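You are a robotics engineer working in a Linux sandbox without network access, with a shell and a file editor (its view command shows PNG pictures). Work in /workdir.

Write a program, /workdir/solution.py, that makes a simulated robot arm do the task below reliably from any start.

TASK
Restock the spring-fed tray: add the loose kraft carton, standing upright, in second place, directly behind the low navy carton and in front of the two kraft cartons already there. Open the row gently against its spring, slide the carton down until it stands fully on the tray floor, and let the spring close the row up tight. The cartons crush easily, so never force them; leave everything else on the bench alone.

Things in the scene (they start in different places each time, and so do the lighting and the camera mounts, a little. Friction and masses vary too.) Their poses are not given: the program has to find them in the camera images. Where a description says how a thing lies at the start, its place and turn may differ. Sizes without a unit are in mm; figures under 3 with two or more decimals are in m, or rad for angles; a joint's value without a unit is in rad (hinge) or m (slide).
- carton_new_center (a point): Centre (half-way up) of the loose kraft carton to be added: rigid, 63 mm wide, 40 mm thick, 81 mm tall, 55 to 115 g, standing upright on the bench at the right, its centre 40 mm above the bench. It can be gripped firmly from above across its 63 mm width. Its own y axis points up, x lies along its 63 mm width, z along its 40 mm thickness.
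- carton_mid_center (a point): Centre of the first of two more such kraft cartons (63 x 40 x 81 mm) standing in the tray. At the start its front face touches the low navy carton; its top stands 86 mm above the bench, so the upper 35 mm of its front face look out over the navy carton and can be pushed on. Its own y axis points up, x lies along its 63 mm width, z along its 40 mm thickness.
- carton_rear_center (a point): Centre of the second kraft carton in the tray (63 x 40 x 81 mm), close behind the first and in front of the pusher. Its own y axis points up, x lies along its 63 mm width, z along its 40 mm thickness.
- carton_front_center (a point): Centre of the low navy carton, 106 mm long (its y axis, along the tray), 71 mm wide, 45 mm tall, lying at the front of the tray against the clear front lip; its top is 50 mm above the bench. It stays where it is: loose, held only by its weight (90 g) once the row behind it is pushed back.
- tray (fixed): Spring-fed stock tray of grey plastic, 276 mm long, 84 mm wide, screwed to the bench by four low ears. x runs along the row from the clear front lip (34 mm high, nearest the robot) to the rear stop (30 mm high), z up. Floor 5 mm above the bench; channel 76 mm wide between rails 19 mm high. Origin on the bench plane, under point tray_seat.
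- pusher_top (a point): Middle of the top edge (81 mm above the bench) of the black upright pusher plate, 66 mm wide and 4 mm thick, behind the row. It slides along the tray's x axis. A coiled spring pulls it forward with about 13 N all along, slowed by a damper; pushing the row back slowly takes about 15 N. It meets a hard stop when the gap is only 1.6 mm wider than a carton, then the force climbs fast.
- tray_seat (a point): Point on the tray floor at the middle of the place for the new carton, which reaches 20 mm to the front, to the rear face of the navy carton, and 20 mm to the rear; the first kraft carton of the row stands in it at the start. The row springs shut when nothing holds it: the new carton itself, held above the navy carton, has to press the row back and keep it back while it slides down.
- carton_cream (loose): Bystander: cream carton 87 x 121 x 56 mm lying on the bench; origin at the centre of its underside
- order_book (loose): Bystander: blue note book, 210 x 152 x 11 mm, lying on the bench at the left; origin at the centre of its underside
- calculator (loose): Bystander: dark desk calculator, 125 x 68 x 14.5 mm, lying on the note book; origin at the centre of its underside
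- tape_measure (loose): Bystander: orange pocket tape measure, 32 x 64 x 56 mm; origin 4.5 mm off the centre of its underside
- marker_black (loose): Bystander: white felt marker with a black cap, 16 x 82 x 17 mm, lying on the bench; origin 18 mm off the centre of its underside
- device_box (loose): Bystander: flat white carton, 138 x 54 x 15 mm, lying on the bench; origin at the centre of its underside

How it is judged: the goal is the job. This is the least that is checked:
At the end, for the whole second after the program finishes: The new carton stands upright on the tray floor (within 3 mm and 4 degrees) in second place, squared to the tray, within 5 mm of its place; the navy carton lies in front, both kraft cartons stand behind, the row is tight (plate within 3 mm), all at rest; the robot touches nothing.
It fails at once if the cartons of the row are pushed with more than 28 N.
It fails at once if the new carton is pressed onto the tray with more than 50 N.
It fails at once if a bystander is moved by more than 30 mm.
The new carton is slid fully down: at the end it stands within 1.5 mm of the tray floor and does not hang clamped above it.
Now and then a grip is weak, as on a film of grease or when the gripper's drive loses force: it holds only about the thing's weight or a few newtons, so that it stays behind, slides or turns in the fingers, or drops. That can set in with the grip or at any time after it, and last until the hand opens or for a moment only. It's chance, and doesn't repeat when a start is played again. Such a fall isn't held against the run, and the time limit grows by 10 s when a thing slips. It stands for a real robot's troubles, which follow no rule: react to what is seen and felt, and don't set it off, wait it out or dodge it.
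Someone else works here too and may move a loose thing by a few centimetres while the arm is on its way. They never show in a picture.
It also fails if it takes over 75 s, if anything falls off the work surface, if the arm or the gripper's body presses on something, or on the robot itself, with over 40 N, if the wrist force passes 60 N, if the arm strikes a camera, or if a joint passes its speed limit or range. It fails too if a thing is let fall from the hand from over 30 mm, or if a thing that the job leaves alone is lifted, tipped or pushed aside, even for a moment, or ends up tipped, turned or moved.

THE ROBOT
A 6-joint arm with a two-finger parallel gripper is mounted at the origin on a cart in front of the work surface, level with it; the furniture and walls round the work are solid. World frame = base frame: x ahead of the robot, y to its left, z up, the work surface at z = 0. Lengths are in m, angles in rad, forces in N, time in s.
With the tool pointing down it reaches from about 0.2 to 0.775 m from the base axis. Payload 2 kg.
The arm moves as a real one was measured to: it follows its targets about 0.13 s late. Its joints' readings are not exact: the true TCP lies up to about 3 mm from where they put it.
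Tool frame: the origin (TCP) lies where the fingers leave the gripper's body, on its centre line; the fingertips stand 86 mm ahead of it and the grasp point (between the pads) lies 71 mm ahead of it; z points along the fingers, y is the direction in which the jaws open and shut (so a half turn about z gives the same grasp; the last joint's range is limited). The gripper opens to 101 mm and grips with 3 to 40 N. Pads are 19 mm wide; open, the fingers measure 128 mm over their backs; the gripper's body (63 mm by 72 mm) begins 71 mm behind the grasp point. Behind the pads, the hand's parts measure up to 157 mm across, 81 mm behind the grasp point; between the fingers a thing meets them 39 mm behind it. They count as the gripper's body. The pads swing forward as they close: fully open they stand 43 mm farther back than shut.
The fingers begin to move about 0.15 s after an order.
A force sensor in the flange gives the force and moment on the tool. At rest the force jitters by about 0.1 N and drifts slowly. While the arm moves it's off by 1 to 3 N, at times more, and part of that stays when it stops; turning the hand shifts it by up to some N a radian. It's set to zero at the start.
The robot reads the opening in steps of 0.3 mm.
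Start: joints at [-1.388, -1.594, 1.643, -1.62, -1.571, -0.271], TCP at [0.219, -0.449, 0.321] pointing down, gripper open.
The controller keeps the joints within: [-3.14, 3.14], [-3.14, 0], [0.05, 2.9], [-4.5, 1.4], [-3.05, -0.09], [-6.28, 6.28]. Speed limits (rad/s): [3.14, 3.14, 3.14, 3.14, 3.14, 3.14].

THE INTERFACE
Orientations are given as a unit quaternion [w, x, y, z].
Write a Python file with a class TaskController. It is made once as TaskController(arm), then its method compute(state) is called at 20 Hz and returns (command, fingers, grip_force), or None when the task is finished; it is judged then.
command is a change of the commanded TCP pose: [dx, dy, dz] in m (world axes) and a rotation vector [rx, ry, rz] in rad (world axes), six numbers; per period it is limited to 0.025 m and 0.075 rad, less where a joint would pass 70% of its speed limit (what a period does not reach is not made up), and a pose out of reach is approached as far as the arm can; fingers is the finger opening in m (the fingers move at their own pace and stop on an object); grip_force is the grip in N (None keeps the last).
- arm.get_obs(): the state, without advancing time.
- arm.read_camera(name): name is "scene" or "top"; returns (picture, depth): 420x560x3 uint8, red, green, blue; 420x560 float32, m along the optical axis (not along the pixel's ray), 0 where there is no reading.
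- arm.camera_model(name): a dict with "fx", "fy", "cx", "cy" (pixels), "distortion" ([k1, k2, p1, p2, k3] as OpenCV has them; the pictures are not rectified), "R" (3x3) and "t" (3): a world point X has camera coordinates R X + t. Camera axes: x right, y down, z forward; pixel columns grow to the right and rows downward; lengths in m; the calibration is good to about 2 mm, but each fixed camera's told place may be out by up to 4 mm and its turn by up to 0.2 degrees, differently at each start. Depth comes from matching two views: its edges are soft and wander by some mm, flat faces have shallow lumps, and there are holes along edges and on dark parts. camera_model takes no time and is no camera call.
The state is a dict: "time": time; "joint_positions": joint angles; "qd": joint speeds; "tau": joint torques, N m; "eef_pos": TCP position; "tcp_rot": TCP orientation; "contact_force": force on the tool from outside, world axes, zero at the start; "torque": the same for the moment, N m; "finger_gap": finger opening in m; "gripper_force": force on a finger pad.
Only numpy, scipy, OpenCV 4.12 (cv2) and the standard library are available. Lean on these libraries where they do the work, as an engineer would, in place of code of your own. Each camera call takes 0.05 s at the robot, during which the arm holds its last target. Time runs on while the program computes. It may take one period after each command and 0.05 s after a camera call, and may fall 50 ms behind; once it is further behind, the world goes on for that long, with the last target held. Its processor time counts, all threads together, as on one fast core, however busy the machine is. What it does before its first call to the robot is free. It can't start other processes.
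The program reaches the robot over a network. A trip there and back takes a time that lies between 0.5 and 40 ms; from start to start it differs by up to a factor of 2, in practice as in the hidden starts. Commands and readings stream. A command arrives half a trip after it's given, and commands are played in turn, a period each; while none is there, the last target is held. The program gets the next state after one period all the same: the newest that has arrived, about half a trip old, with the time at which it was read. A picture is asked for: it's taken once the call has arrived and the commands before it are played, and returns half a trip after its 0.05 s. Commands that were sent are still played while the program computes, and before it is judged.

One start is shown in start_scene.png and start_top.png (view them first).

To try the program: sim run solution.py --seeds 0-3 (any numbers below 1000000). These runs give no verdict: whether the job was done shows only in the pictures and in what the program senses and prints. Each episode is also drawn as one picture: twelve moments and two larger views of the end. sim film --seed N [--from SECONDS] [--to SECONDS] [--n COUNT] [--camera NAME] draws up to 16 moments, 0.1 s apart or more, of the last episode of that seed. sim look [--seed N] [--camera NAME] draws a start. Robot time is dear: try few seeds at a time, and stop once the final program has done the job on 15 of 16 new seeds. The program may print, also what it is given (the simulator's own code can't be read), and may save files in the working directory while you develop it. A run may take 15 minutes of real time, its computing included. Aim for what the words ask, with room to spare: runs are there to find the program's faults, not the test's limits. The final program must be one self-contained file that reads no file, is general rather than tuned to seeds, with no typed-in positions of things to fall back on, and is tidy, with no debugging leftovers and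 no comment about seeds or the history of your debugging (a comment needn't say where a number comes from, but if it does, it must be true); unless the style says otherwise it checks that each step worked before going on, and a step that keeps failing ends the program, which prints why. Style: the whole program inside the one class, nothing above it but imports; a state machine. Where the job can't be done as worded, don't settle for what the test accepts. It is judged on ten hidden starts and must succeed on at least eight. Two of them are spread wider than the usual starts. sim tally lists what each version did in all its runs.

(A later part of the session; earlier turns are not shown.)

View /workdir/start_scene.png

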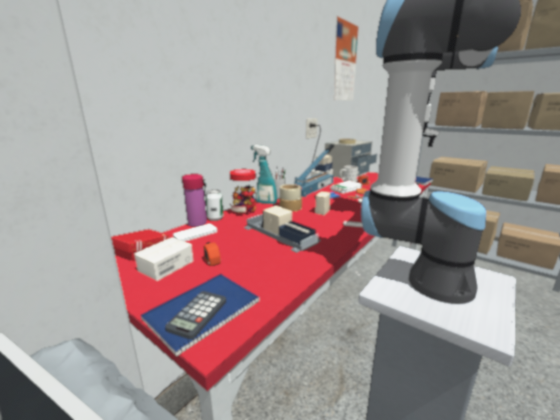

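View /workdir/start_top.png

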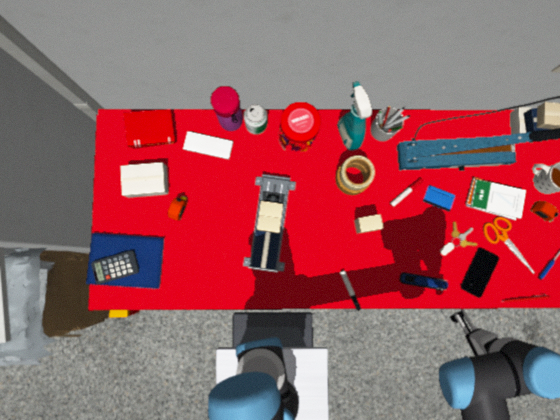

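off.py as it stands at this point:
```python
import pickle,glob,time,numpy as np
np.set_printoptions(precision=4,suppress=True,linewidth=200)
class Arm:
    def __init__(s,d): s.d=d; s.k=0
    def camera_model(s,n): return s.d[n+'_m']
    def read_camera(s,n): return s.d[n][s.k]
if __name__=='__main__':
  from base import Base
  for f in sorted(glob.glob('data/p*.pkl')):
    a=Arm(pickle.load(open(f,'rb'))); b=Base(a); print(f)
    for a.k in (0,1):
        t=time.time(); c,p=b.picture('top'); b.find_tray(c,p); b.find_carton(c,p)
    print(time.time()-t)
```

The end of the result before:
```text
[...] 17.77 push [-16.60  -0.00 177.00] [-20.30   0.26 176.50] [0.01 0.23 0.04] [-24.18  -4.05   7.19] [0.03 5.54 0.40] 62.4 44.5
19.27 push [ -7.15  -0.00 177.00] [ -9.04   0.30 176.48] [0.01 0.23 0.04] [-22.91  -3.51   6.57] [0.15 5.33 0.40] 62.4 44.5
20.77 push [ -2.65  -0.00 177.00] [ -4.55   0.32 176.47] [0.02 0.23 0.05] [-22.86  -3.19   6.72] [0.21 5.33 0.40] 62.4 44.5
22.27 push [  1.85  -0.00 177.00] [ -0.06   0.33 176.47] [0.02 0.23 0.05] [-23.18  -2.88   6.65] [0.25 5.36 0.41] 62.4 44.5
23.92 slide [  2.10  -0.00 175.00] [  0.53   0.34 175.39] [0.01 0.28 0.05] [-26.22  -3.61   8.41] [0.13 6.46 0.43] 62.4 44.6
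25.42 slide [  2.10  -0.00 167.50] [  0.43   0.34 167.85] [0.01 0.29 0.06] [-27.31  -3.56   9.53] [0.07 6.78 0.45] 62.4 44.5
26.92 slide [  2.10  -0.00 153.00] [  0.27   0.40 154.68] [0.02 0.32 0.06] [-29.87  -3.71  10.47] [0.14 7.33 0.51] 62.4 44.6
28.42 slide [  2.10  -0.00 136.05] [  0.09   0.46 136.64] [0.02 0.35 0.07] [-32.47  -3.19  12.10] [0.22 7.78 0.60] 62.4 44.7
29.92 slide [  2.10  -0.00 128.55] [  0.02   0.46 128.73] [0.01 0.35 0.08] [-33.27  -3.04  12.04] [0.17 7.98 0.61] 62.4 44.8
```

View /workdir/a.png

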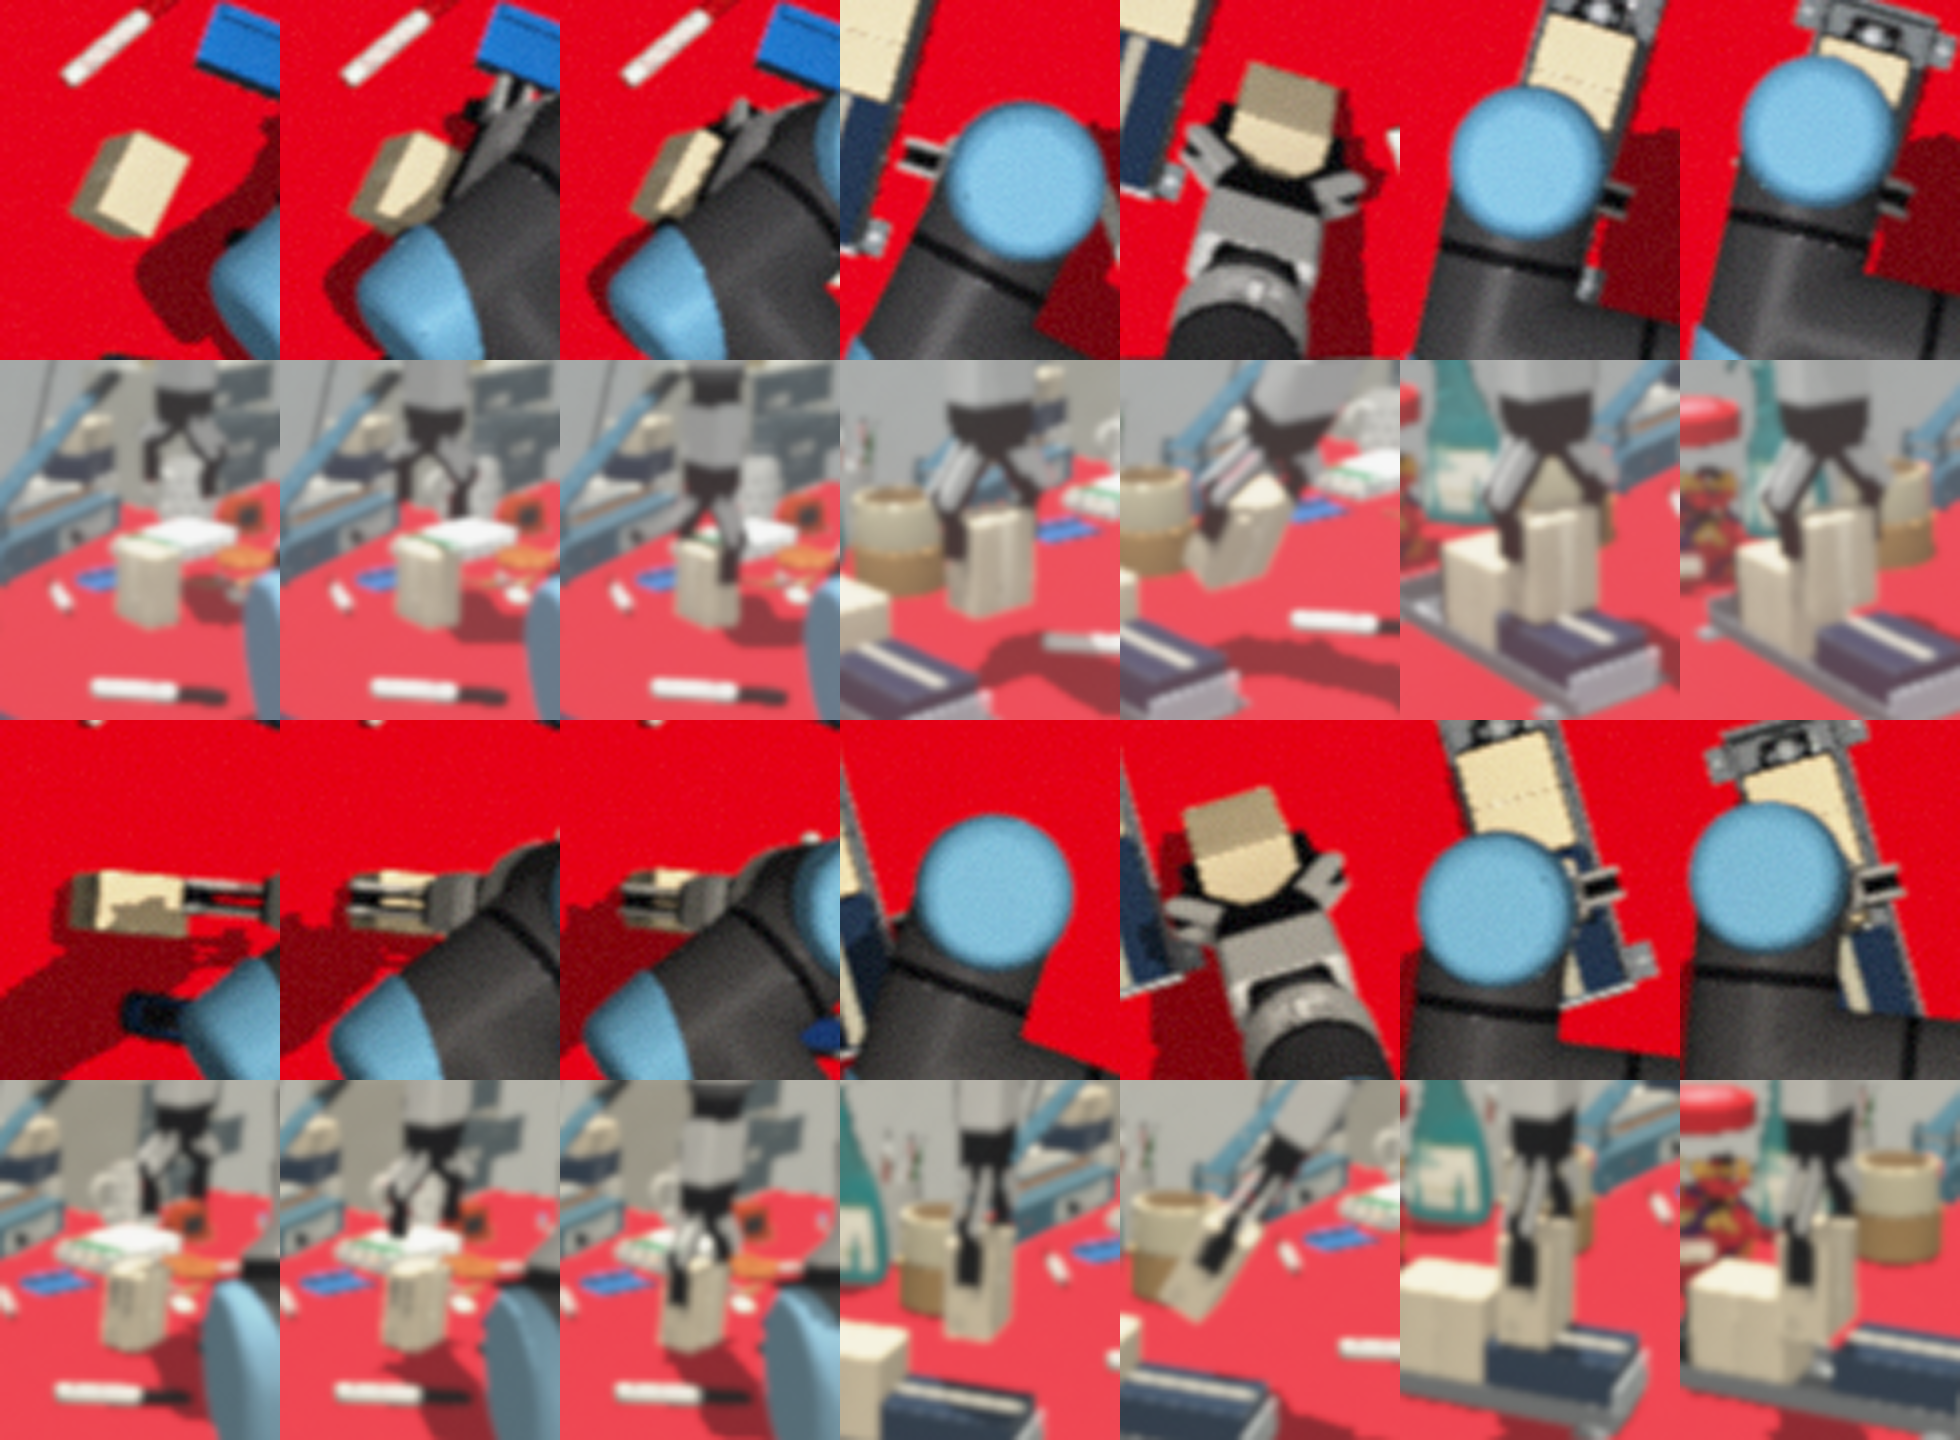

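```bash
cd /workdir; cat > solution.py <<'E'
import cv2
import numpy as np
from scipy.ndimage import map_coordinates
from scipy.optimize import least_squares
from scipy.spatial.transform import Rotation


class TaskController:
    """Restocks the spring-fed tray with the loose kraft carton.

    A state machine. Each state is a generator that yields one hand target per control period
    and returns the name of the next state.

        survey -> locate -> grasp -> carry -> inspect -> touch -> open_row -> slide -> release
        release -> locate, which ends the program once it sees the carton in its place.

    A carton that has slipped in the fingers goes through set_down (it is stood on the navy
    carton) and one that has left them is searched for in locate; both are then gripped afresh.

    Frames, all with z up in their usual pose. Tray: origin on the bench under the seat, x to the
    rear. Carton: origin at its centre, x through its thickness, y along its width. Hand: origin
    at the TCP, y along the jaws' travel, z towards the wrist. Units: m, rad, N, s.
    """

    PERIOD = 0.05
    MAX_ENTRIES = 6                                # a state entered more often ends the program
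    UP = np.array([0.0, 0.0, 1.0])

    HALF = np.array([0.020, 0.0315, 0.0405])       # half sizes of a kraft carton
    FLOOR, RAIL_TOP, NAVY_TOP, ROW_TOP = 0.005, 0.019, 0.050, 0.086
    TRAY_HALF_WIDTH = 0.042
    ROW_TRAVEL = 0.0416                            # how far the row goes back to its hard stop

    PAD_REACH = 0.060                              # TCP to the pads' centre when holding a carton
    HOLD_REACH = 0.0805                            # TCP to the centre of a well-held carton
    FIRM = 40.0
    LIGHT = 6.0                                    # lets the carton slide before it presses hard

    def __init__(self, arm):
        self.arm = arm
        self.top, self.scene = self.load_camera("top"), self.load_camera("scene")
        self.obs = None
        self.position = self.turn = None           # commanded hand pose
        self.fingers, self.grip = 0.1, self.FIRM
        self.zero = np.zeros(6)                    # wrench read with the hand free
        self.tray_origin = self.tray_turn = None
        self.background = None                     # depth pictures of the bench without the carton
        self.obstacles = None                      # points of things other than the carton
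        self.centre = self.carton_turn = None      # last known pose of the carton
        self.place = "bench"                       # where it is: bench, astray or slot
        self.span = 2 * self.HALF[1]               # its size between the pads
        self.camera_error = np.zeros(3)            # top camera's reading less the arm's
        self.calibrated = False
        self.seat_height = None                    # hand height at which it meets the tray floor
        self.seat_doubt = 0.0
        self.hold_force = None                     # push that keeps the row at its stop
        self.seated = False
        self.trouble = "none"
        self.entries = {}
        self.state = self.routine = None

    # ------------------------------------------------------------------ state machine

    def compute(self, state):
        self.obs = state
        if self.state is None:
            self.position = np.array(state["eef_pos"])
            self.turn = Rotation.from_quat(state["tcp_rot"], scalar_first=True) * self.about("x", np.pi)
            self.enter("survey")
        while self.state not in ("done", "failed"):
            try:
                position, turn = next(self.routine)
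            except StopIteration as end:
                self.enter(end.value)
                continue
            command = np.r_[position - self.position, (turn * self.turn.inv()).as_rotvec()]
            self.position, self.turn = np.array(position), turn
            return command, self.fingers, self.grip
        return None

    def enter(self, state):
        self.entries[state] = self.entries.get(state, 0) + 1
        if self.entries[state] > self.MAX_ENTRIES:
            state = "failed"
        self.state = state
        if state == "failed":
            print(f"Giving up: {self.trouble}.")
        elif state == "done":
            print("Done: the carton stands in second place and the row is closed.")
        else:
            self.routine = getattr(self, "state_" + state)()

    def setback(self, trouble, state):
        """Reports what went wrong and passes on the state that deals with it."""
        self.trouble = trouble
        print(f"{self.obs['time']:.1f} s, {self.state}: {trouble}")
        return state

    # ------------------------------------------------------------------ states

    def state_survey(self):
        """Finds the tray and the carton, and keeps a picture of the bench."""
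        yield from self.wait(0.05)
        views = self.look()
        if not self.find_tray(views[0]):
            return self.setback("the tray is not to be seen", "survey")
        if not self.find_standing_carton(views[0]):
            return self.setback("the loose carton is not to be seen", "survey")
        self.background = [np.where(self.box_distance(view["points"], self.centre, self.carton_turn) < 0.012,
                                    np.inf, view["depth"]) for view in views]
        return "locate"

    def state_locate(self):
        """Looks at the carton from close by, with the arm out of the cameras' way."""
        near_tray = abs(self.to_tray(self.centre)[1]) < 0.08
        aside = self.centre + [0, -0.19 if near_tray or self.place != "bench" else -0.11, 0]
        aside[0] = min(aside[0], self.tray_origin[0] + 0.02)
        aside[2] = 0.25 if near_tray else 0.21
        self.fingers = 0.085
        yield from self.move(aside, self.level_hand(self.carton_turn), speed=0.35)
        yield from self.wait(0.3)
        views = self.look()
        if self.row_is_back(views[0]):
            self.place = "slot"
            rise, offset = self.measure_slot(views[0])
            if self.seated and rise < 0.006 and abs(offset) < 0.005:
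                return "done"
            self.setback(f"the carton is {rise * 1000:.0f} mm high and {offset * 1000:.0f} mm aside in the row", None)
        elif self.find_standing_carton(views[0]):
            self.place = "bench"
        elif self.find_stray_carton(views):
            self.place = "astray"
        else:
            return self.setback("the carton is not to be seen", "locate")
        self.obstacles = self.find_obstacles(views[0])
        return "grasp"

    def state_grasp(self):
        """Checks that the carton is still there, then goes down on it and grips it."""
        plan = self.plan_grasp()
        if plan is None:
            return self.setback("there is no room for the fingers round the carton", "locate")
        target, turn, self.span, self.fingers = plan
        target = target - self.camera_error
        above = target + turn.apply([0, 0, 0.052])
        yield from self.move([*above[:2], max(above[2], self.position[2] - 0.03)], turn)
        yield from self.move(above)
        yield from self.wait(0.15)
        if self.seen_through(self.look(), self.centre, self.carton_turn) > 0.1:
            yield from self.rise_to(0.21)
            return self.setback("the carton has been moved", "locate")
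        self.tare()
        reached = yield from self.move(target, speed=0.07, abort=lambda: abs(self.wrench()[2]) > 6)
        if not reached:
            yield from self.move(above)
            return self.setback("the fingers met something on the way down", "locate")
        yield from self.wait(0.2)
        if not (yield from self.close_hand()):
            yield from self.open_hand()
            if not (yield from self.close_hand()):
                self.setback("the grip does not hold", None)
                return "release"
        self.seated = False
        self.seat_height = self.position[2] - (self.centre[2] - self.HALF[2]) + self.FLOOR
        self.seat_doubt = 0.005
        self.held_turn = self.turn.inv() * self.carton_turn
        self.held_centre = self.turn.inv().apply(self.centre - self.camera_error - self.position)
        return "open_row" if self.place == "slot" else "carry"

    def state_carry(self):
        """Lifts the carton clear of what lies on the way and takes it next to the tray."""
        on_navy = abs(self.to_tray(self.centre)[1]) < 0.03
        if on_navy and self.calibrated and self.well_held():
            yield from self.move(self.position + 0.008 * self.UP, speed=0.05)
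            return "touch"
        station = self.from_tray([-0.075, -0.115, 0])
        height = max(self.NAVY_TOP, self.tallest_between(self.centre, station)) + 0.018
        bottom = self.centre[2] - np.abs(self.carton_turn.as_matrix()[2]) @ self.HALF
        lifted = self.position + max(height - bottom, 0.015) * self.UP
        turn = self.level_hand(self.tray_turn)
        turn = Rotation.from_rotvec(self.tray_turn.apply([0, -0.45, 0])) * turn
        station[2] = height + 0.046
        if (yield from self.move(lifted, speed=0.15, abort=self.lost)):
            yield from self.move(station - turn.apply(self.held_centre), turn, abort=self.lost)
        return self.setback("the carton has left the fingers", "release") if self.lost() else "inspect"

    def state_inspect(self):
        """With the hand tilted so that the top camera sees the carton: checks how it is held,
        and measures by how much camera and arm disagree across the tray."""
        yield from self.wait(0.3)
        views = self.look()
        if self.lost() or not self.find_held_carton(views):
            return self.setback("the carton is not in the fingers", "release")
        if not self.well_held():
            return self.setback("the carton is not straight in the fingers", "set_down")
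        if not self.calibrate(views[0]):
            return self.setback("the held carton's outline is not clear", "inspect")
        return "touch"

    def state_touch(self):
        """Brings the carton in front of the row and feels for the top of the navy carton."""
        touch_height = self.seat_height - self.FLOOR + self.NAVY_TOP
        front = self.from_tray([-0.055, 0, 0]) - self.camera_error
        far = np.linalg.norm((front - self.position)[:2]) > 0.06
        front[2] = touch_height + (0.022 if far else 0.008)
        if not (yield from self.move(front, self.level_hand(self.tray_turn), speed=0.18, abort=self.lost)):
            return self.setback("the carton has left the fingers", "release")
        if self.grip_is_weak():
            return self.setback("the grip is weak", "set_down")
        felt = yield from self.lower_lightly(touch_height + 0.004, touch_height - 0.005)
        if not felt or self.position[2] > touch_height + 0.004:
            return self.setback("the carton has slid in the fingers", "set_down")
        self.seat_height = self.position[2] - self.NAVY_TOP + self.FLOOR
        self.seat_doubt = 0.002
        self.grip = self.FIRM
        yield from self.move(self.position + 0.0035 * self.UP)
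        yield from self.wait(0.2)
        return self.setback("the grip is weak", "set_down") if self.grip_is_weak() else "open_row"

    def state_open_row(self):
        """Pushes the row back with the carton until the hard stop is just felt."""
        in_slot = self.place == "slot"
        self.tare()
        start, level = self.position.copy(), self.turn
        travel = lift = yaw = lean = 0.0
        contact = -self.ROW_TRAVEL + 0.0016 if in_slot else None
        plateau, slip, stopped = [], None, False
        while slip is None and not stopped:
            wrench = self.wrench()
            push = -wrench[0]
            reached = self.tray_turn.inv().apply(self.obs["eef_pos"] - start)[0]
            if contact is None and push > 5:
                contact = reached
            opened = -1.0 if contact is None else reached - contact
            if 0.005 < opened < self.ROW_TRAVEL - 0.004:
                plateau.append(push)
            spring = np.median(plateau) if plateau else self.hold_force or 16.0
            if self.grip_is_weak() or (plateau and push < 8) or (in_slot and travel > 0.009):
                slip = "the carton gave way in the fingers"
            elif contact is None and travel > 0.032:
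                slip = "the row was not felt"
            elif opened > self.ROW_TRAVEL + 0.005:
                slip = "the hard stop was not felt"
            elif opened > self.ROW_TRAVEL - 0.003 and push > spring + 2:
                stopped = True
            elif push > 23:
                slip = "the row is jammed"
            else:
                speed = 0.018 if contact is None or travel - contact < self.ROW_TRAVEL - 0.0005 else 0.0025
                travel += speed * self.PERIOD
                if push > 8:
                    # Undo the arm's sag and the carton's lag under the load, and meet the row flat.
                    lift = min(lift + 5e-6 * max(wrench[2] - 3, 0), 0.0006)
                    lean = min(lean + 0.001, 0.018)
                    yaw = np.clip(yaw + 0.0008 * wrench[5], -0.02, 0.02)
                bend = self.tray_turn * self.about("z", yaw) * self.about("y", -lean) * self.tray_turn.inv()
                face = self.tray_turn.apply([self.HALF[0], 0, -0.100])
                yield start + self.tray_turn.apply([travel, 0, lift]) + face - bend.apply(face), bend * level
        if stopped:
            self.hold_force = spring
            return "slide"
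        self.setback(slip, None)
        if in_slot:
            yield from self.move(start, level)
            return "release"
        yield from self.move(start + self.tray_turn.apply([-0.005, 0, 0]), level, speed=0.12)
        return "set_down"

    def state_slide(self):
        """Slides the carton down while it keeps the row at its stop, until the floor is felt."""
        edge_height = self.seat_height - self.FLOOR + self.NAVY_TOP
        start = self.position.copy()
        shift, height, drag = 0.0, start[2], []
        while True:
            wrench = self.wrench()
            push, press = -wrench[0], wrench[2]
            reached = self.obs["eef_pos"][2]
            inside = reached < edge_height - 0.003 or self.place == "slot"
            if self.grip_is_weak() or push < 6:
                trouble = "the carton gave way in the fingers"
                break
            if height < self.seat_height - self.seat_doubt - 0.003:
                trouble = "the tray floor was not felt"
                break
            friction = np.median(drag[-24:-4]) if len(drag) > 12 else 0.65 * push
            if press > friction + 4:
                self.seated = abs(reached - self.seat_height) < self.seat_doubt + 0.001
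                trouble = "the carton is caught above the tray floor"
                break
            drag.append(press)
            near_floor = height < self.seat_height + self.seat_doubt
            near_edge = height > edge_height - 0.0015 and self.place != "slot"
            speed = 0.002 if near_floor else 0.003 if near_edge else 0.020
            height -= speed * self.PERIOD
            shift = np.clip(shift + 2e-5 * (self.hold_force + 1 - push), -0.0015, 0.0005)
            yield np.r_[start[:2], height] + self.tray_turn.apply([shift, 0, 0]), self.turn
        if self.seated:
            yield np.r_[self.position[:2], min(reached, height + 0.0003)], self.turn
            yield from self.wait(0.2)
            return "release"
        self.setback(trouble, None)
        yield np.r_[self.position[:2], reached + 0.0005], self.turn
        if inside:
            return "release"
        yield from self.move(self.position + self.tray_turn.apply([-0.06, 0, 0]), speed=0.08)
        return "set_down"

    def state_set_down(self):
        """Stands the carton on the navy one, however it sits in the fingers."""
        if self.lost():
            return self.setback("the carton has left the fingers", "release")
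        self.grip = self.FIRM
        yield from self.wait(0.25)
        if not self.find_held_carton(self.look()):
            return self.setback("the carton is not in the fingers", "release")
        pitch = self.held_turn.apply(self.UP)
        turn = self.level_hand(self.tray_turn) * self.about("y", -np.arctan2(pitch[0], pitch[2]))
        spot = self.from_tray([-0.065, 0, self.NAVY_TOP + self.HALF[2]]) - self.camera_error
        standing = spot - turn.apply(self.held_centre * [1, 0, 1])
        rise = max(spot[2] + 0.012 - self.centre[2], 0)
        if (yield from self.move(self.position + rise * self.UP, speed=0.1, abort=self.lost)):
            if (yield from self.move(standing + 0.012 * self.UP, turn, speed=0.18, abort=self.lost)):
                yield from self.lower_lightly(standing[2] + 0.003, standing[2] - 0.006)
        return "release"

    def state_release(self):
        """Opens the fingers and draws them back along their own length."""
        self.centre = self.position + self.turn.apply(self.held_centre)
        self.place = "astray"
        yield from self.open_hand()
        yield from self.move(self.position + self.turn.apply([0, 0, 0.055]), speed=0.15)
        yield from self.rise_to(0.20)
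        return "locate"

    # ------------------------------------------------------------------ motion and feel

    def wait(self, seconds):
        for _ in range(round(seconds / self.PERIOD)):
            yield self.position, self.turn

    def move(self, position, turn=None, speed=0.25, abort=None):
        """Smooth straight move; returns False if abort() cut it short."""
        start, start_turn = self.position, self.turn
        line = np.asarray(position) - start
        twist = np.zeros(3) if turn is None else (turn * start_turn.inv()).as_rotvec()
        length, angle = np.linalg.norm(line), np.linalg.norm(twist)
        duration = max(1.5 * length / speed, 1.5 * angle / 1.2, 2.2 * np.sqrt(length), 0.9 * np.sqrt(angle))
        steps = int(np.ceil(duration / self.PERIOD))
        for step in range(1, steps + 1):
            if abort and abort():
                return False
            share = (step / steps) ** 2 * (3 - 2 * step / steps)
            yield start + share * line, Rotation.from_rotvec(share * twist) * start_turn
        return True

    def rise_to(self, height):
        yield from self.move([*self.position[:2], max(height, self.position[2])])

    def lower_lightly(self, slow_height, last_height):
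        """Lowers the lightly gripped carton until it stands; returns whether that was felt."""
        self.grip = self.LIGHT
        yield from self.wait(0.3)
        self.tare()
        while self.position[2] > last_height and self.wrench()[2] < 3 and not self.lost():
            speed = 0.022 if self.position[2] > slow_height else 0.006
            yield self.position - speed * self.PERIOD * self.UP, self.turn
        yield from self.wait(0.2)
        return self.wrench()[2] > 2.5

    def close_hand(self):
        """Grips; returns whether the pads press firmly on something of the expected size."""
        self.fingers, self.grip = self.span - 0.018, self.FIRM
        yield from self.wait(0.4)
        for _ in range(12):
            yield from self.wait(self.PERIOD)
            if abs(self.obs["finger_gap"] - self.span) < 0.003 and not self.grip_is_weak():
                return True
        return False

    def open_hand(self):
        self.fingers = self.span + 0.016
        yield from self.wait(0.5)

    def lost(self):
        return self.obs["finger_gap"] < self.span - 0.005

    def grip_is_weak(self):
        return self.lost() or self.obs["gripper_force"] < 0.5 * self.grip

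    def well_held(self):
        """Whether the carton hangs straight and deep enough in the fingers to push with."""
        offset = self.held_centre + self.HOLD_REACH * self.UP
        return (self.span > 2 * self.HALF[0] + 0.01 and self.held_turn.apply(self.UP)[2] > np.cos(0.09)
                and abs(offset[0]) < 0.012 and abs(offset[2]) < 0.012)

    def tare(self):
        self.zero = np.r_[self.obs["contact_force"], self.obs["torque"]]

    def wrench(self):
        """Force and moment on the hand since the last tare, in tray axes."""
        change = np.r_[self.obs["contact_force"], self.obs["torque"]] - self.zero
        return self.tray_turn.inv().apply(change.reshape(2, 3)).ravel()

    # ------------------------------------------------------------------ geometry and planning

    @staticmethod
    def about(axis, angle):
        return Rotation.from_euler(axis, angle)

    def to_tray(self, points):
        return (points - self.tray_origin) @ self.tray_turn.as_matrix()

    def from_tray(self, points):
        return self.tray_origin + self.tray_turn.apply(points)

    def box_distance(self, points, centre, turn, half=HALF):
        """Signed distance of points from a box, by default one of a kraft carton's size."""
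        beyond = np.abs((points - centre) @ turn.as_matrix()) - half
        return np.linalg.norm(np.maximum(beyond, 0), axis=-1) + np.minimum(beyond.max(-1), 0)

    def level_hand(self, turn, axis=1):
        """The upright hand with its jaws along an axis of a frame. Of the two such poses it is
        the one within a quarter turn of the tray's, so the wrist never winds up."""
        jaws = (self.tray_turn.inv() * turn).as_matrix()[:, axis]
        return self.tray_turn * self.about("z", np.arctan2(jaws[1], jaws[0]) % np.pi - np.pi / 2)

    def plan_grasp(self):
        """The best grasp that leaves room round the hand: TCP, hand turn, span and opening."""
        axes = self.carton_turn.as_matrix()
        plans = []
        for axis in (1, 0):
            if abs(axes[2, axis]) > 0.6:
                continue
            level = self.level_hand(self.carton_turn, axis)
            upward = level.inv().apply(axes[:, 2])
            pitch = np.arctan2(upward[0], upward[2])
            span = 2 * self.HALF[axis]
            for tilt_limit, tilt_cost in ((0.7, 0), (0.35, 4)):
                turn = level * self.about("y", np.clip(pitch, -tilt_limit, tilt_limit))
                depth = np.abs(turn.apply(self.UP) @ axes) @ self.HALF
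                for shallow, slack, cost in ((0, 0.024, 0), (0, 0.016, 1), (0.012, 0.016, 3)):
                    target = self.centre + turn.apply([0, 0, depth + 0.040 + shallow])
                    blocked = 0 if self.place == "slot" else self.points_in_hand(target, turn, span + slack)
                    plans.append((blocked + cost + tilt_cost + 12 * (1 - axis), target, turn, span, span + slack))
        best = min(plans, key=lambda plan: plan[0], default=None)
        return best[1:] if best and best[0] < 60 else None

    def points_in_hand(self, position, turn, opening):
        """How many obstacle points lie in the way of the open hand as it advances to a pose."""
        x, y, z = turn.inv().apply(self.obstacles - position).T
        half_width = np.interp(z, [-0.050, -0.020], [opening / 2 + 0.016, 0.080])
        fingers = (np.abs(x) < 0.015) & (np.abs(y) < half_width) & (z > -0.078)
        body = (np.abs(x) < 0.036) & (np.abs(y) < 0.040) & (z > -0.020)
        return int(np.sum((fingers | body) & (z < 0.1)))

    def tallest_between(self, start, end):
        """Height of the tallest obstacle that a carton carried from start to end would pass."""
        line = (end - start)[:2]
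        offsets = self.obstacles[:, :2] - start[:2]
        share = np.clip(offsets @ line / (line @ line + 1e-9), 0, 1)
        near = np.linalg.norm(offsets - share[:, None] * line, axis=1) < 0.048
        heights = np.sort(self.obstacles[near & (self.obstacles[:, 2] < 0.125), 2])
        return heights[-5] if len(heights) >= 5 else 0.0

    # ------------------------------------------------------------------ pictures

    def load_camera(self, name):
        camera = dict(self.arm.camera_model(name), name=name)
        camera["K"] = np.array([[camera["fx"], 0, camera["cx"]], [0, camera["fy"], camera["cy"]], [0, 0, 1.0]])
        camera["distortion"] = np.asarray(camera["distortion"], float)
        camera["eye"] = -np.asarray(camera["t"]) @ camera["R"]
        grid = np.dstack(np.meshgrid(np.arange(560.0), np.arange(420.0)))
        flat = cv2.undistortPoints(grid.reshape(-1, 1, 2), camera["K"], camera["distortion"])
        camera["rays"] = np.dstack([flat.reshape(grid.shape), np.ones(grid.shape[:2])]) @ camera["R"]
        return camera

    def look(self):
        """A view from the top camera and one from the scene camera."""
        pictures = [(camera, *self.arm.read_camera(camera["name"])) for camera in (self.top, self.scene)]
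        views = []
        for camera, colour, depth in pictures:
            red, green, blue = np.moveaxis(colour.astype(np.float32), -1, 0)
            depth = np.where(depth > 0, depth, np.nan)
            points = camera["eye"] + camera["rays"] * depth[..., None]
            bench = (red > 1.8 * green) & (red > 1.6 * blue) & (red > 60)
            level = bench & (np.abs(points[..., 2]) < 0.02) & (np.hypot(points[..., 0], points[..., 1]) < 0.65)
            if level.any():
                # The depth has an offset of its own, which the bench at z = 0 shows.
                depth = depth * (camera["eye"][2] / (camera["eye"][2] - np.median(points[level, 2])))
                points = camera["eye"] + camera["rays"] * depth[..., None]
            kraft = ((green > 0.78 * red) & (green < 1.1 * red) & (green > 70)
                     & (blue > 0.55 * green) & (blue < 0.98 * np.maximum(red, green)))
            views.append(dict(camera=camera, red=red, green=green, depth=depth, points=points,
                              bench=bench, kraft=kraft, pale=np.minimum(green / (red + 10), 0.85)))
        return views

    @staticmethod
    def sample(camera, image, points, order=1):
        """The values of an image where world points show in it."""
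        local = points.reshape(-1, 3) @ camera["R"].T + camera["t"]
        pixels = cv2.projectPoints(local, np.zeros(3), np.zeros(3), camera["K"], camera["distortion"])[0]
        return map_coordinates(image, pixels[:, 0, ::-1].T, order=order, mode="nearest").reshape(points.shape[:-1])

    def match_top(self, view, height, half, allowed):
        """Best match of a level kraft rectangle: its centre, turn and a score of up to 1."""
        mask = view["kraft"] & (np.isnan(view["depth"]) | (np.abs(view["points"][..., 2] - height) < 0.018))
        step = 0.003
        grid = np.dstack(np.meshgrid(np.arange(0.22, 0.76, step), np.arange(-0.62, 0.42, step), [height]))
        plan = self.sample(self.top, mask.astype(np.float32), grid)
        offsets = np.dstack(np.meshgrid(*[np.arange(-22, 23) * step] * 2, [0]))
        allowed = allowed(grid)
        best = (None, None, -1.0)
        for yaw in np.radians(np.arange(-90, 90, 10)):
            turn = self.about("z", yaw)
            distance = self.box_distance(offsets, 0, turn, [*half, 1])
            inside, ring = distance < -0.002, (distance > 0.004) & (distance < 0.012)
            kernel = (inside / inside.sum() - ring / ring.sum()).astype(np.float32)
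            score = cv2.filter2D(plan, -1, kernel) * allowed
            if score.max() > best[2]:
                best = (grid.reshape(-1, 3)[score.argmax()], turn, score.max())
        return best

    def fit_edges(self, centre, turn, edges, free):
        """Moves a model until its edges lie on those in the top picture.

        An edge is (image that is brighter inside, start, end, outward normal) in the model's
        frame; free picks from its motions x, y, z, rx, ry, rz. Returns the new centre and turn
        and the share of the edges' length that was found."""
        for reach in (0.013, 0.009, 0.008):
            steps = np.arange(-reach, reach, 0.0005)
            middles = steps[1:] - 0.00025
            rows, offsets = [], []
            for image, start, end, normal in edges:
                points = np.linspace(start, end, int(np.linalg.norm(np.subtract(end, start)) / 0.003) + 2)
                probes = points[:, None] + steps[:, None] * normal
                fall = -np.diff(self.sample(self.top, image, centre + probes @ turn.as_matrix().T), axis=1)
                near = np.abs(middles - middles[fall.argmax(1)][:, None]) < 0.005
                weight = np.maximum(fall - 0.4 * fall.max(1, keepdims=True), 0) * near + 1e-12
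                offsets.append(weight @ middles / weight.sum(1))
                rows.append(np.c_[np.tile(normal, (len(points), 1)), np.cross(points, normal)][:, free])
            rows, offsets = np.vstack(rows), np.concatenate(offsets)
            fit = least_squares(lambda motion: (rows @ motion - offsets) * 1000, np.zeros(len(free)),
                                loss="soft_l1", f_scale=0.5, x_scale="jac")
            motion = np.zeros(6)
            motion[free] = fit.x
            centre, turn = centre + turn.apply(motion[:3]), turn * Rotation.from_rotvec(motion[3:])
        return centre, turn, np.mean(np.abs(fit.fun) < 2.5)

    def outline(self, image, centre, turn, below=1.0):
        """The edges of a carton's silhouette in the top picture, up to a height above its centre."""
        eye = turn.inv().apply(self.top["eye"] - centre)
        unit = np.eye(3)
        edges = []
        for along, first, second in ((0, 1, 2), (1, 2, 0), (2, 0, 1)):
            for a, b in ((1, 1), (1, -1), (-1, 1), (-1, -1)):
                middle = (a * unit[first] + b * unit[second]) * self.HALF
                if (a * eye[first] > self.HALF[first]) == (b * eye[second] > self.HALF[second]):
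                    continue
                normal = np.cross(unit[along], eye - middle)
                normal *= np.sign(normal @ middle) / np.linalg.norm(normal)
                start, end = (middle + sign * (self.HALF[along] - 0.005) * unit[along] for sign in (-1, 1))
                end[2] = min(end[2], below)
                if start[2] < below:
                    edges.append((image, start, end, normal))
        return edges

    def find_tray(self, view):
        """Finds the two kraft cartons of the row, then fits the tray's own sides round them."""
        centre, turn, score = self.match_top(view, self.ROW_TOP, (2 * self.HALF[0], self.HALF[1]), lambda grid: True)
        if score < 0.6:
            return False
        origin = centre - turn.apply([self.HALF[0], 0, self.ROW_TOP])
        for _ in range(2):
            eye = turn.inv().apply(self.top["eye"] - origin)
            edges = [(view["green"], (x, -0.024, self.ROW_TOP), (x, 0.024, self.ROW_TOP), (side, 0, 0))
                     for x, side in ((-0.02, -1), (0.06, 1))]
            for side in (1, -1):
                y = side * self.TRAY_HALF_WIDTH
                z = self.RAIL_TOP if side * eye[1] < self.TRAY_HALF_WIDTH else 0.0
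                edges += [(view["green"] - view["red"], (first, y, z), (last, y, z), (0, side, 0))
                          for first, last in ((-0.095, -0.03), (0.07, 0.115))]
            origin, turn, found = self.fit_edges(origin, turn, edges, [0, 1, 5])
        self.tray_origin, self.tray_turn = origin, turn
        return found > 0.7

    def find_standing_carton(self, view):
        """Finds the carton standing upright on the bench."""
        def allowed(grid):
            local = self.to_tray(grid)
            beside_tray = (np.abs(local[..., 1]) > 0.055) | (np.abs(local[..., 0]) > 0.16)
            return beside_tray & (local[..., 1] < 0.15)

        top, turn, score = self.match_top(view, 2 * self.HALF[2], self.HALF[:2], allowed)
        if score < 0.6:
            return False
        centre = top - self.HALF[2] * self.UP
        for _ in range(2):
            centre, turn, found = self.fit_edges(centre, turn, self.outline(view["pale"], centre, turn), [0, 1, 5])
        if found < 0.6:
            return False
        self.centre, self.carton_turn = centre, turn
        return True

    def new_kraft_points(self, views):
        """Per view, the kraft-coloured points where the first picture showed nothing."""
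        clouds = []
        for view, background in zip(views, self.background):
            mask = view["kraft"] & (view["points"][..., 2] > 0.012) & ~(view["depth"] > background - 0.015)
            points = view["points"][cv2.erode(mask.astype(np.uint8), np.ones((2, 2))) > 0]
            in_row = self.box_distance(points, self.from_tray([0.02, 0, 0.045]), self.tray_turn, (0.04, 0.034, 0.041))
            clouds.append(points[in_row > 0.004])
        return clouds

    def seen_through(self, views, centre, turn):
        """The share of a supposed carton's core that a camera sees straight through."""
        core = np.stack(np.meshgrid(*[np.linspace(-1, 1, 5)] * 3), -1).reshape(-1, 3) * (self.HALF - 0.008)
        core = centre + turn.apply(core)
        shares = []
        for view in views:
            camera = view["camera"]
            behind = self.sample(camera, view["depth"], core, order=0) - (core @ camera["R"][2] + camera["t"][2])
            shares.append(np.mean(behind > 0.012))
        return max(shares)

    def fit_carton(self, views, points, guesses, pose_of):
        """Fits a carton to points from several guesses; returns its misfit, centre and turn."""
        points = points[::max(len(points) // 300, 1)]
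        fits = []
        for guess in guesses:
            fit = least_squares(lambda values: self.box_distance(points, *pose_of(values)), guess,
                                loss="soft_l1", f_scale=0.002, x_scale="jac", max_nfev=15)
            centre, turn = pose_of(fit.x)
            misfit = np.mean(np.minimum(np.abs(fit.fun), 0.01)) + 0.02 * self.seen_through(views, centre, turn)
            fits.append((misfit, centre, turn))
        return min(fits, key=lambda fit: fit[0])

    def find_held_carton(self, views):
        """Measures how the carton has slid and turned between the pads."""
        points = np.vstack(self.new_kraft_points(views))
        local = self.turn.inv().apply(points - self.position)
        near = np.hypot(local[:, 0], local[:, 2] + self.PAD_REACH) < 0.095
        near &= (np.abs(local[:, 1]) < self.span / 2 + 0.01) & (local[:, 2] < -0.028)
        if near.sum() < 60:
            return False
        across = self.about("z", 0 if self.span > 2 * self.HALF[0] + 0.01 else np.pi / 2)
        upward = self.held_turn.apply(self.UP)
        pitch = np.arctan2(upward[0], upward[2])

        def pose_of(values):
            return self.position + self.turn.apply(values[:3]), self.turn * self.about("y", values[3]) * across

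        middle = local[near].mean(0) * [1, 0, 1]
        guesses = [[*middle, pitch + change] for change in (0, -0.5, 0.5, -1.0, 1.0)]
        misfit, centre, turn = self.fit_carton(views, points[near], guesses, pose_of)
        if (self.turn.inv() * turn).apply(self.UP) @ upward < 0:
            turn = turn * self.about("y", np.pi)
        self.centre, self.carton_turn = centre, turn
        self.held_centre, self.held_turn = self.turn.inv().apply(centre - self.position), self.turn.inv() * turn
        return misfit < 0.007

    def find_stray_carton(self, views):
        """Finds the carton in any pose near where it left the hand."""
        clouds = [points[(np.linalg.norm(points[:, :2] - self.centre[:2], axis=1) < 0.2) & (points[:, 2] < 0.15)]
                  for points in self.new_kraft_points(views)]
        if len(clouds[0]) < 60:
            return False
        middle = np.median(clouds[0], axis=0)
        points = np.vstack(clouds)
        points = points[np.linalg.norm(points - middle, axis=1) < 0.095]
        flat = clouds[0][np.linalg.norm(clouds[0] - middle, axis=1) < 0.07, :2]
        box = cv2.minAreaRect((flat * 1000).astype(np.float32))
        guesses = []
        for yaw in np.radians([box[2], box[2] + 90]):
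            for lying in ((0, 0), (0, 90), (90, 0), (0, 50), (0, -50)):
                turn = self.about("z", yaw) * self.about("xy", np.radians(lying))
                height = middle[2] - 0.8 * np.abs(turn.as_matrix()[2]) @ self.HALF
                guesses.append([*np.divide(box[0], 1000), height, *turn.as_rotvec()])
        misfit, centre, turn = self.fit_carton(
            views, points, guesses, lambda values: (values[:3], Rotation.from_rotvec(values[3:])))
        if misfit > 0.007:
            return False
        # Both ends look alike: a carton falls over its foot, so its top has gone the farther.
        upward = turn.apply(self.UP)
        if (upward[2] if abs(upward[2]) > 0.3 else upward[:2] @ (centre - self.centre)[:2]) < 0:
            turn = turn * self.about("y", np.pi)
        if turn.apply(self.UP)[2] > np.cos(0.25):
            turn = self.level_hand(turn)
            centre[2] = self.HALF[2] + (self.NAVY_TOP if centre[2] > 0.065 else 0.0)
        self.centre, self.carton_turn = centre, turn
        return True

    def find_obstacles(self, view):
        points = view["points"][~view["bench"] & (view["points"][..., 2] > 0.012) & (view["points"][..., 2] < 0.135)]
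        return points[self.box_distance(points, self.centre, self.carton_turn) > 0.008]

    def calibrate(self, view):
        """The jaws centre the carton on the hand, so any offset seen along them is an error."""
        centre = self.position + self.turn.apply(self.held_centre * [1, 0, 1])
        edges = self.outline(view["pale"], centre, self.turn, below=0.0)
        seen, _, found = self.fit_edges(centre, self.turn, edges, [0, 1])
        jaws = self.turn.apply([0, 1, 0])
        error = (seen - centre) @ jaws
        self.calibrated = found > 0.6 and abs(error) < 0.013
        if self.calibrated:
            self.camera_error = error * jaws
        return self.calibrated

    def patch_height(self, view, x, half_length):
        """Height of the kraft tops on the tray's centre line about x; nan if there are none."""
        local = self.to_tray(view["points"][view["kraft"]])
        inside = (np.abs(local[:, 0] - x) < half_length) & (np.abs(local[:, 1]) < 0.022)
        return np.median(local[inside, 2]) if inside.sum() > 30 else np.nan

    def row_is_back(self, view):
        """Whether the last carton of the row stands one place farther back than at the start."""
        return abs(self.patch_height(view, 0.08, 0.012) - self.ROW_TOP) < 0.012

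    def measure_slot(self, view):
        """How far the carton in second place stands above the row and off the centre line."""
        rise = max(np.nan_to_num(self.patch_height(view, 0.0, 0.011) - self.patch_height(view, 0.06, 0.02)), 0.0)
        centre = self.from_tray([0, 0, self.FLOOR + self.HALF[2] + rise])
        z = self.HALF[2]
        edges = [(view["green"], (-0.015, side * self.HALF[1], z), (0.015, side * self.HALF[1], z), (0, side, 0))
                 for side in (1, -1)]
        seen, _, _ = self.fit_edges(centre, self.tray_turn, edges, [1])
        self.centre, self.carton_turn = centre, self.tray_turn
        return rise, self.to_tray(seen)[1]
E
cat > off.py <<'E'
import pickle,glob,time,numpy as np
from scipy.spatial.transform import Rotation as Ro
from solution import TaskController as TC
np.set_printoptions(precision=4,suppress=True,linewidth=200)
class Arm:
    def __init__(s,cams): s.c=cams
    def camera_model(s,n): return s.c[n]
    def read_camera(s,n): return s.pic[n]
class T(TC):
    def match_top(s,*a):
        r=super().match_top(*a); print('   match %.2f'%r[2],end=''); return r
    def fit_edges(s,*a):
        r=super().fit_edges(*a); print(' found %.2f'%r[2],end=''); return r
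    def fit_carton(s,v,p,*a):
        r=super().fit_carton(v,p,*a); print(' n',len(p),'misfit %.4f'%r[0],end=''); return r
yaw=lambda r:np.degrees(r.as_rotvec())
def sethand(b,st): b.position=st['eef_pos']; b.turn=Ro.from_quat(st['tcp_rot'],scalar_first=True)*b.about('x',np.pi); b.obs=st
if __name__=='__main__':
  for f in sorted(glob.glob('data/p*.pkl')):
    d=pickle.load(open(f,'rb')); a=Arm({n:d[n+'_m'] for n in('top','scene')}); b=T(a); print(f)
    for k in (0,1):
        a.pic={n:d[n][k] for n in('top','scene')}
        t=time.time(); v=b.look(); t1=time.time(); print(b.find_tray(v[0]),b.tray_origin,yaw(b.tray_turn)[2].round(2),b.find_standing_carton(v[0]),b.centre,yaw(b.carton_turn)[2].round(1))
    b.obstacles=b.find_obstacles(v[0]); p=b.plan_grasp(); print('  plan',p[0],p[2:],b.points_in_hand(p[0],p[1],p[3]),'tall',b.tallest_between(b.centre,b.from_tray([-.075,-.115,0])),'thru',b.seen_through(v,b.centre,b.carton_turn),t1-t,time.time()-t1)
  for f in sorted(glob.glob('data/e1*.pkl')):
    d=pickle.load(open(f,'rb')); a=Arm(d['cams']); b=T(a); a.pic=d['pics']['start']; b.obs=a.pic['st']; sethand(b,b.obs)
    try:
        g=b.state_survey()
        while 1: next(g)
    except StopIteration as e: print(e.value,b.centre)
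    a.pic=d['pics']['side']; print(b.find_standing_carton(b.look()[0]),b.centre,yaw(b.carton_turn))
    a.pic=d['pics']['hover']; v=b.look(); print([b.seen_through(v,b.centre+[x,y,0],b.carton_turn) for x,y in((0,0),(.02,0),(-.02,0),(0,.02),(0,-.02),(.014,-.014),(-.014,.014))])
    for n in('beside','tilt','over','front'):
        a.pic=d['pics'][n]; sethand(b,a.pic['st']); b.held_turn=Ro.identity(); v=b.look(); t=time.time()
        print(n,b.find_held_carton(v),b.held_centre,yaw(b.held_turn),time.time()-t)
        if n=='tilt': print(b.calibrate(v[0]),b.camera_error)
    a.pic=d['pics']['end']; v=b.look(); print(b.row_is_back(v[0]),b.measure_slot(v[0]))
E
python3 off.py
```

```text
data/p0_774.pkl
   match 0.92 found 1.00 found 1.00   match 0.99 found 1.00 found 1.00True [ 0.4512 -0.0904  0.    ] 2.91 True [ 0.5129 -0.2572  0.0405] -71.1
   match 0.91 found 1.00 found 1.00   match 0.98 found 1.00 found 1.00True [ 0.4512 -0.0904  0.    ] 2.91 True [ 0.5129 -0.2572  0.0405] -71.2
  plan [ 0.5129 -0.2572  0.121 ] (np.float64(0.063), np.float64(0.087)) 2 tall 0.032502978409506555 thru 0.0 0.0425260066986084 0.2242298126220703
data/p1_6390.pkl
   match 0.90 found 1.00 found 1.00   match 0.91 found 0.96 found 0.96True [0.4883 0.0828 0.    ] 15.48 True [ 0.4255 -0.368   0.0405] -6.0
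   match 0.93 found 0.99 found 0.99   match 0.77 found 0.99 found 0.96True [0.4883 0.0829 0.    ] 15.49 True [ 0.4256 -0.3681  0.0405] -6.0
  plan [ 0.4256 -0.3681  0.121 ] (np.float64(0.063), np.float64(0.087)) 1 tall 0.039635907780875446 thru 0.008 0.030370712280273438 0.20801258087158203
data/p2_1731.pkl
   match 0.89 found 1.00 found 1.00   match 0.88 found 1.00 found 1.00True [0.5151 0.0182 0.    ] -17.07 True [ 0.4879 -0.3902  0.0405] 61.8
   match 0.93 found 1.00 found 1.00   match 0.79 found 1.00 found 1.00True [0.5151 0.0182 0.    ] -17.02 True [ 0.4878 -0.3902  0.0405] 61.8
  plan [ 0.4878 -0.3902  0.121 ] (np.float64(0.063), np.float64(0.087)) 0 tall 0.030613608917260393 thru 0.056 0.040035247802734375 0.2638242244720459
data/p3_6728.pkl
   match 0.96 found 0.91 found 0.91   match 0.87 found 0.85 found 0.85True [0.4701 0.1081 0.    ] -14.31 True [ 0.483  -0.2691  0.0405] 21.9
   match 0.97 found 0.90 found 0.90   match 0.90 found 0.76 found 0.88True [0.4701 0.1079 0.    ] -14.44 True [ 0.4827 -0.2693  0.0405] 20.7
  plan [ 0.4827 -0.2693  0.121 ] (np.float64(0.063), np.float64(0.087)) 0 tall 0.03075900567865575 thru 0.024 0.03650641441345215 0.2593801021575928
data/p4_1858.pkl
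   match 0.91 found 1.00 found 1.00   match 0.97 found 0.92 found 0.96True [0.4932 0.1608 0.    ] -7.38 True [ 0.4403 -0.4041  0.0405] 33.3
   match 0.91 found 1.00 found 1.00   match 0.96 found 0.97 found 0.99True [0.4932 0.1608 0.    ] -7.37 True [ 0.4403 -0.4039  0.0405] 32.9
  plan [ 0.4403 -0.4039  0.121 ] (np.float64(0.063), np.float64(0.087)) 3 tall 0.018249775587890538 thru 0.016 0.03936958312988281 0.29759764671325684
data/p5_1734.pkl
   match 0.93 found 1.00 found 1.00   match 0.92 found 1.00 found 1.00True [0.4947 0.0426 0.    ] -14.6 True [ 0.5605 -0.1798  0.0405] -67.6
   match 0.92 found 1.00 found 1.00   match 0.91 found 1.00 found 1.00True [0.4947 0.0426 0.    ] -14.59 True [ 0.5605 -0.1798  0.0405] -67.5
  plan [ 0.5605 -0.1798  0.121 ] (np.float64(0.063), np.float64(0.087)) 0 tall 0.0 thru 0.056 0.04510974884033203 0.25514650344848633
data/p6_29786.pkl
   match 0.91 found 1.00 found 1.00   match 0.94 found 0.99 found 0.99True [ 0.5011 -0.0065  0.    ] -4.17 True [ 0.4897 -0.3597  0.0405] -11.1
   match 0.92 found 1.00 found 1.00   match 0.96 found 0.99 found 0.99True [ 0.5012 -0.0065  0.    ] -4.21 True [ 0.4898 -0.3596  0.0405] -11.4
  plan [ 0.4898 -0.3596  0.121 ] (np.float64(0.063), np.float64(0.087)) 0 tall 0.016879167777601012 thru 0.008 0.041473388671875 0.2916724681854248
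data/p7_24530.pkl
   match 0.93 found 1.00 found 1.00   match 0.91 found 0.96 found 0.97True [0.4995 0.0538 0.    ] -9.32 True [ 0.5428 -0.2278  0.0405] 49.9
   match 0.89 found 1.00 found 1.00   match 0.93 found 0.98 found 0.98True [0.4995 0.0538 0.    ] -9.33 True [ 0.5428 -0.2278  0.0405] 49.9
  plan [ 0.5428 -0.2278  0.121 ] (np.float64(0.063), np.float64(0.087)) 3 tall 0.0 thru 0.0 0.03134655952453613 0.20668792724609375
   match 0.88 found 1.00 found 1.00   match 0.89 found 1.00 found 1.00locate [ 0.4879 -0.3902  0.0405]
   match 0.85 found 1.00 found 1.00True [ 0.4879 -0.3903  0.0405] [ 0.      0.     61.7348]
[np.float64(0.088), np.float64(0.44), np.float64(0.048), np.float64(0.504), np.float64(0.016), np.float64(0.112), np.float64(0.16)]
 n 415 misfit 0.0018beside True [-0.0044 -0.0056 -0.0807] [ 0.      0.5274 -0.    ] 0.052176713943481445
 n 794 misfit 0.0027tilt True [-0.0016 -0.004  -0.0812] [ 0.      1.4629 -0.    ] 0.05402040481567383
 found 0.91True [0.0002 0.0006 0.    ]
 n 513 misfit 0.0019over True [-0.0028 -0.0046 -0.0806] [ 0.     -2.0798  0.    ] 0.06595325469970703
 n 501 misfit 0.0016front True [-0.0021 -0.0049 -0.0814] [-0.     -0.3764  0.    ] 0.07067251205444336
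 found 1.00True (np.float64(0.0017450824705820267), np.float64(0.00038511154733665744))
   match 0.90 found 1.00 found 0.99   match 0.90 found 1.00 found 0.97locate [ 0.4255 -0.3681  0.0405]
   match 0.80 found 0.93 found 0.93True [ 0.4257 -0.3677  0.0405] [ 0.      0.     -5.8829]
[np.float64(0.0), np.float64(0.28), np.float64(0.248), np.float64(0.08), np.float64(0.024), np.float64(0.12), np.float64(0.176)]
 n 240 misfit 0.0019beside True [ 0.004   0.0038 -0.0806] [0.     0.1196 0.    ] 0.04700136184692383
 n 561 misfit 0.0031tilt True [ 0.0054  0.006  -0.0801] [-0.      6.6504  0.    ] 0.044030189514160156
 found 0.89True [-0.0015  0.0054  0.    ]
 n 358 misfit 0.0016over True [ 0.0031  0.003  -0.0826] [-0.      1.6667 -0.    ] 0.050014495849609375
 n 343 misfit 0.0020front True [ 0.0042  0.0036 -0.0827] [ 0.     -0.1675  0.    ] 0.045578956604003906
 found 1.00True (0.0, np.float64(0.004734555885664777))
```

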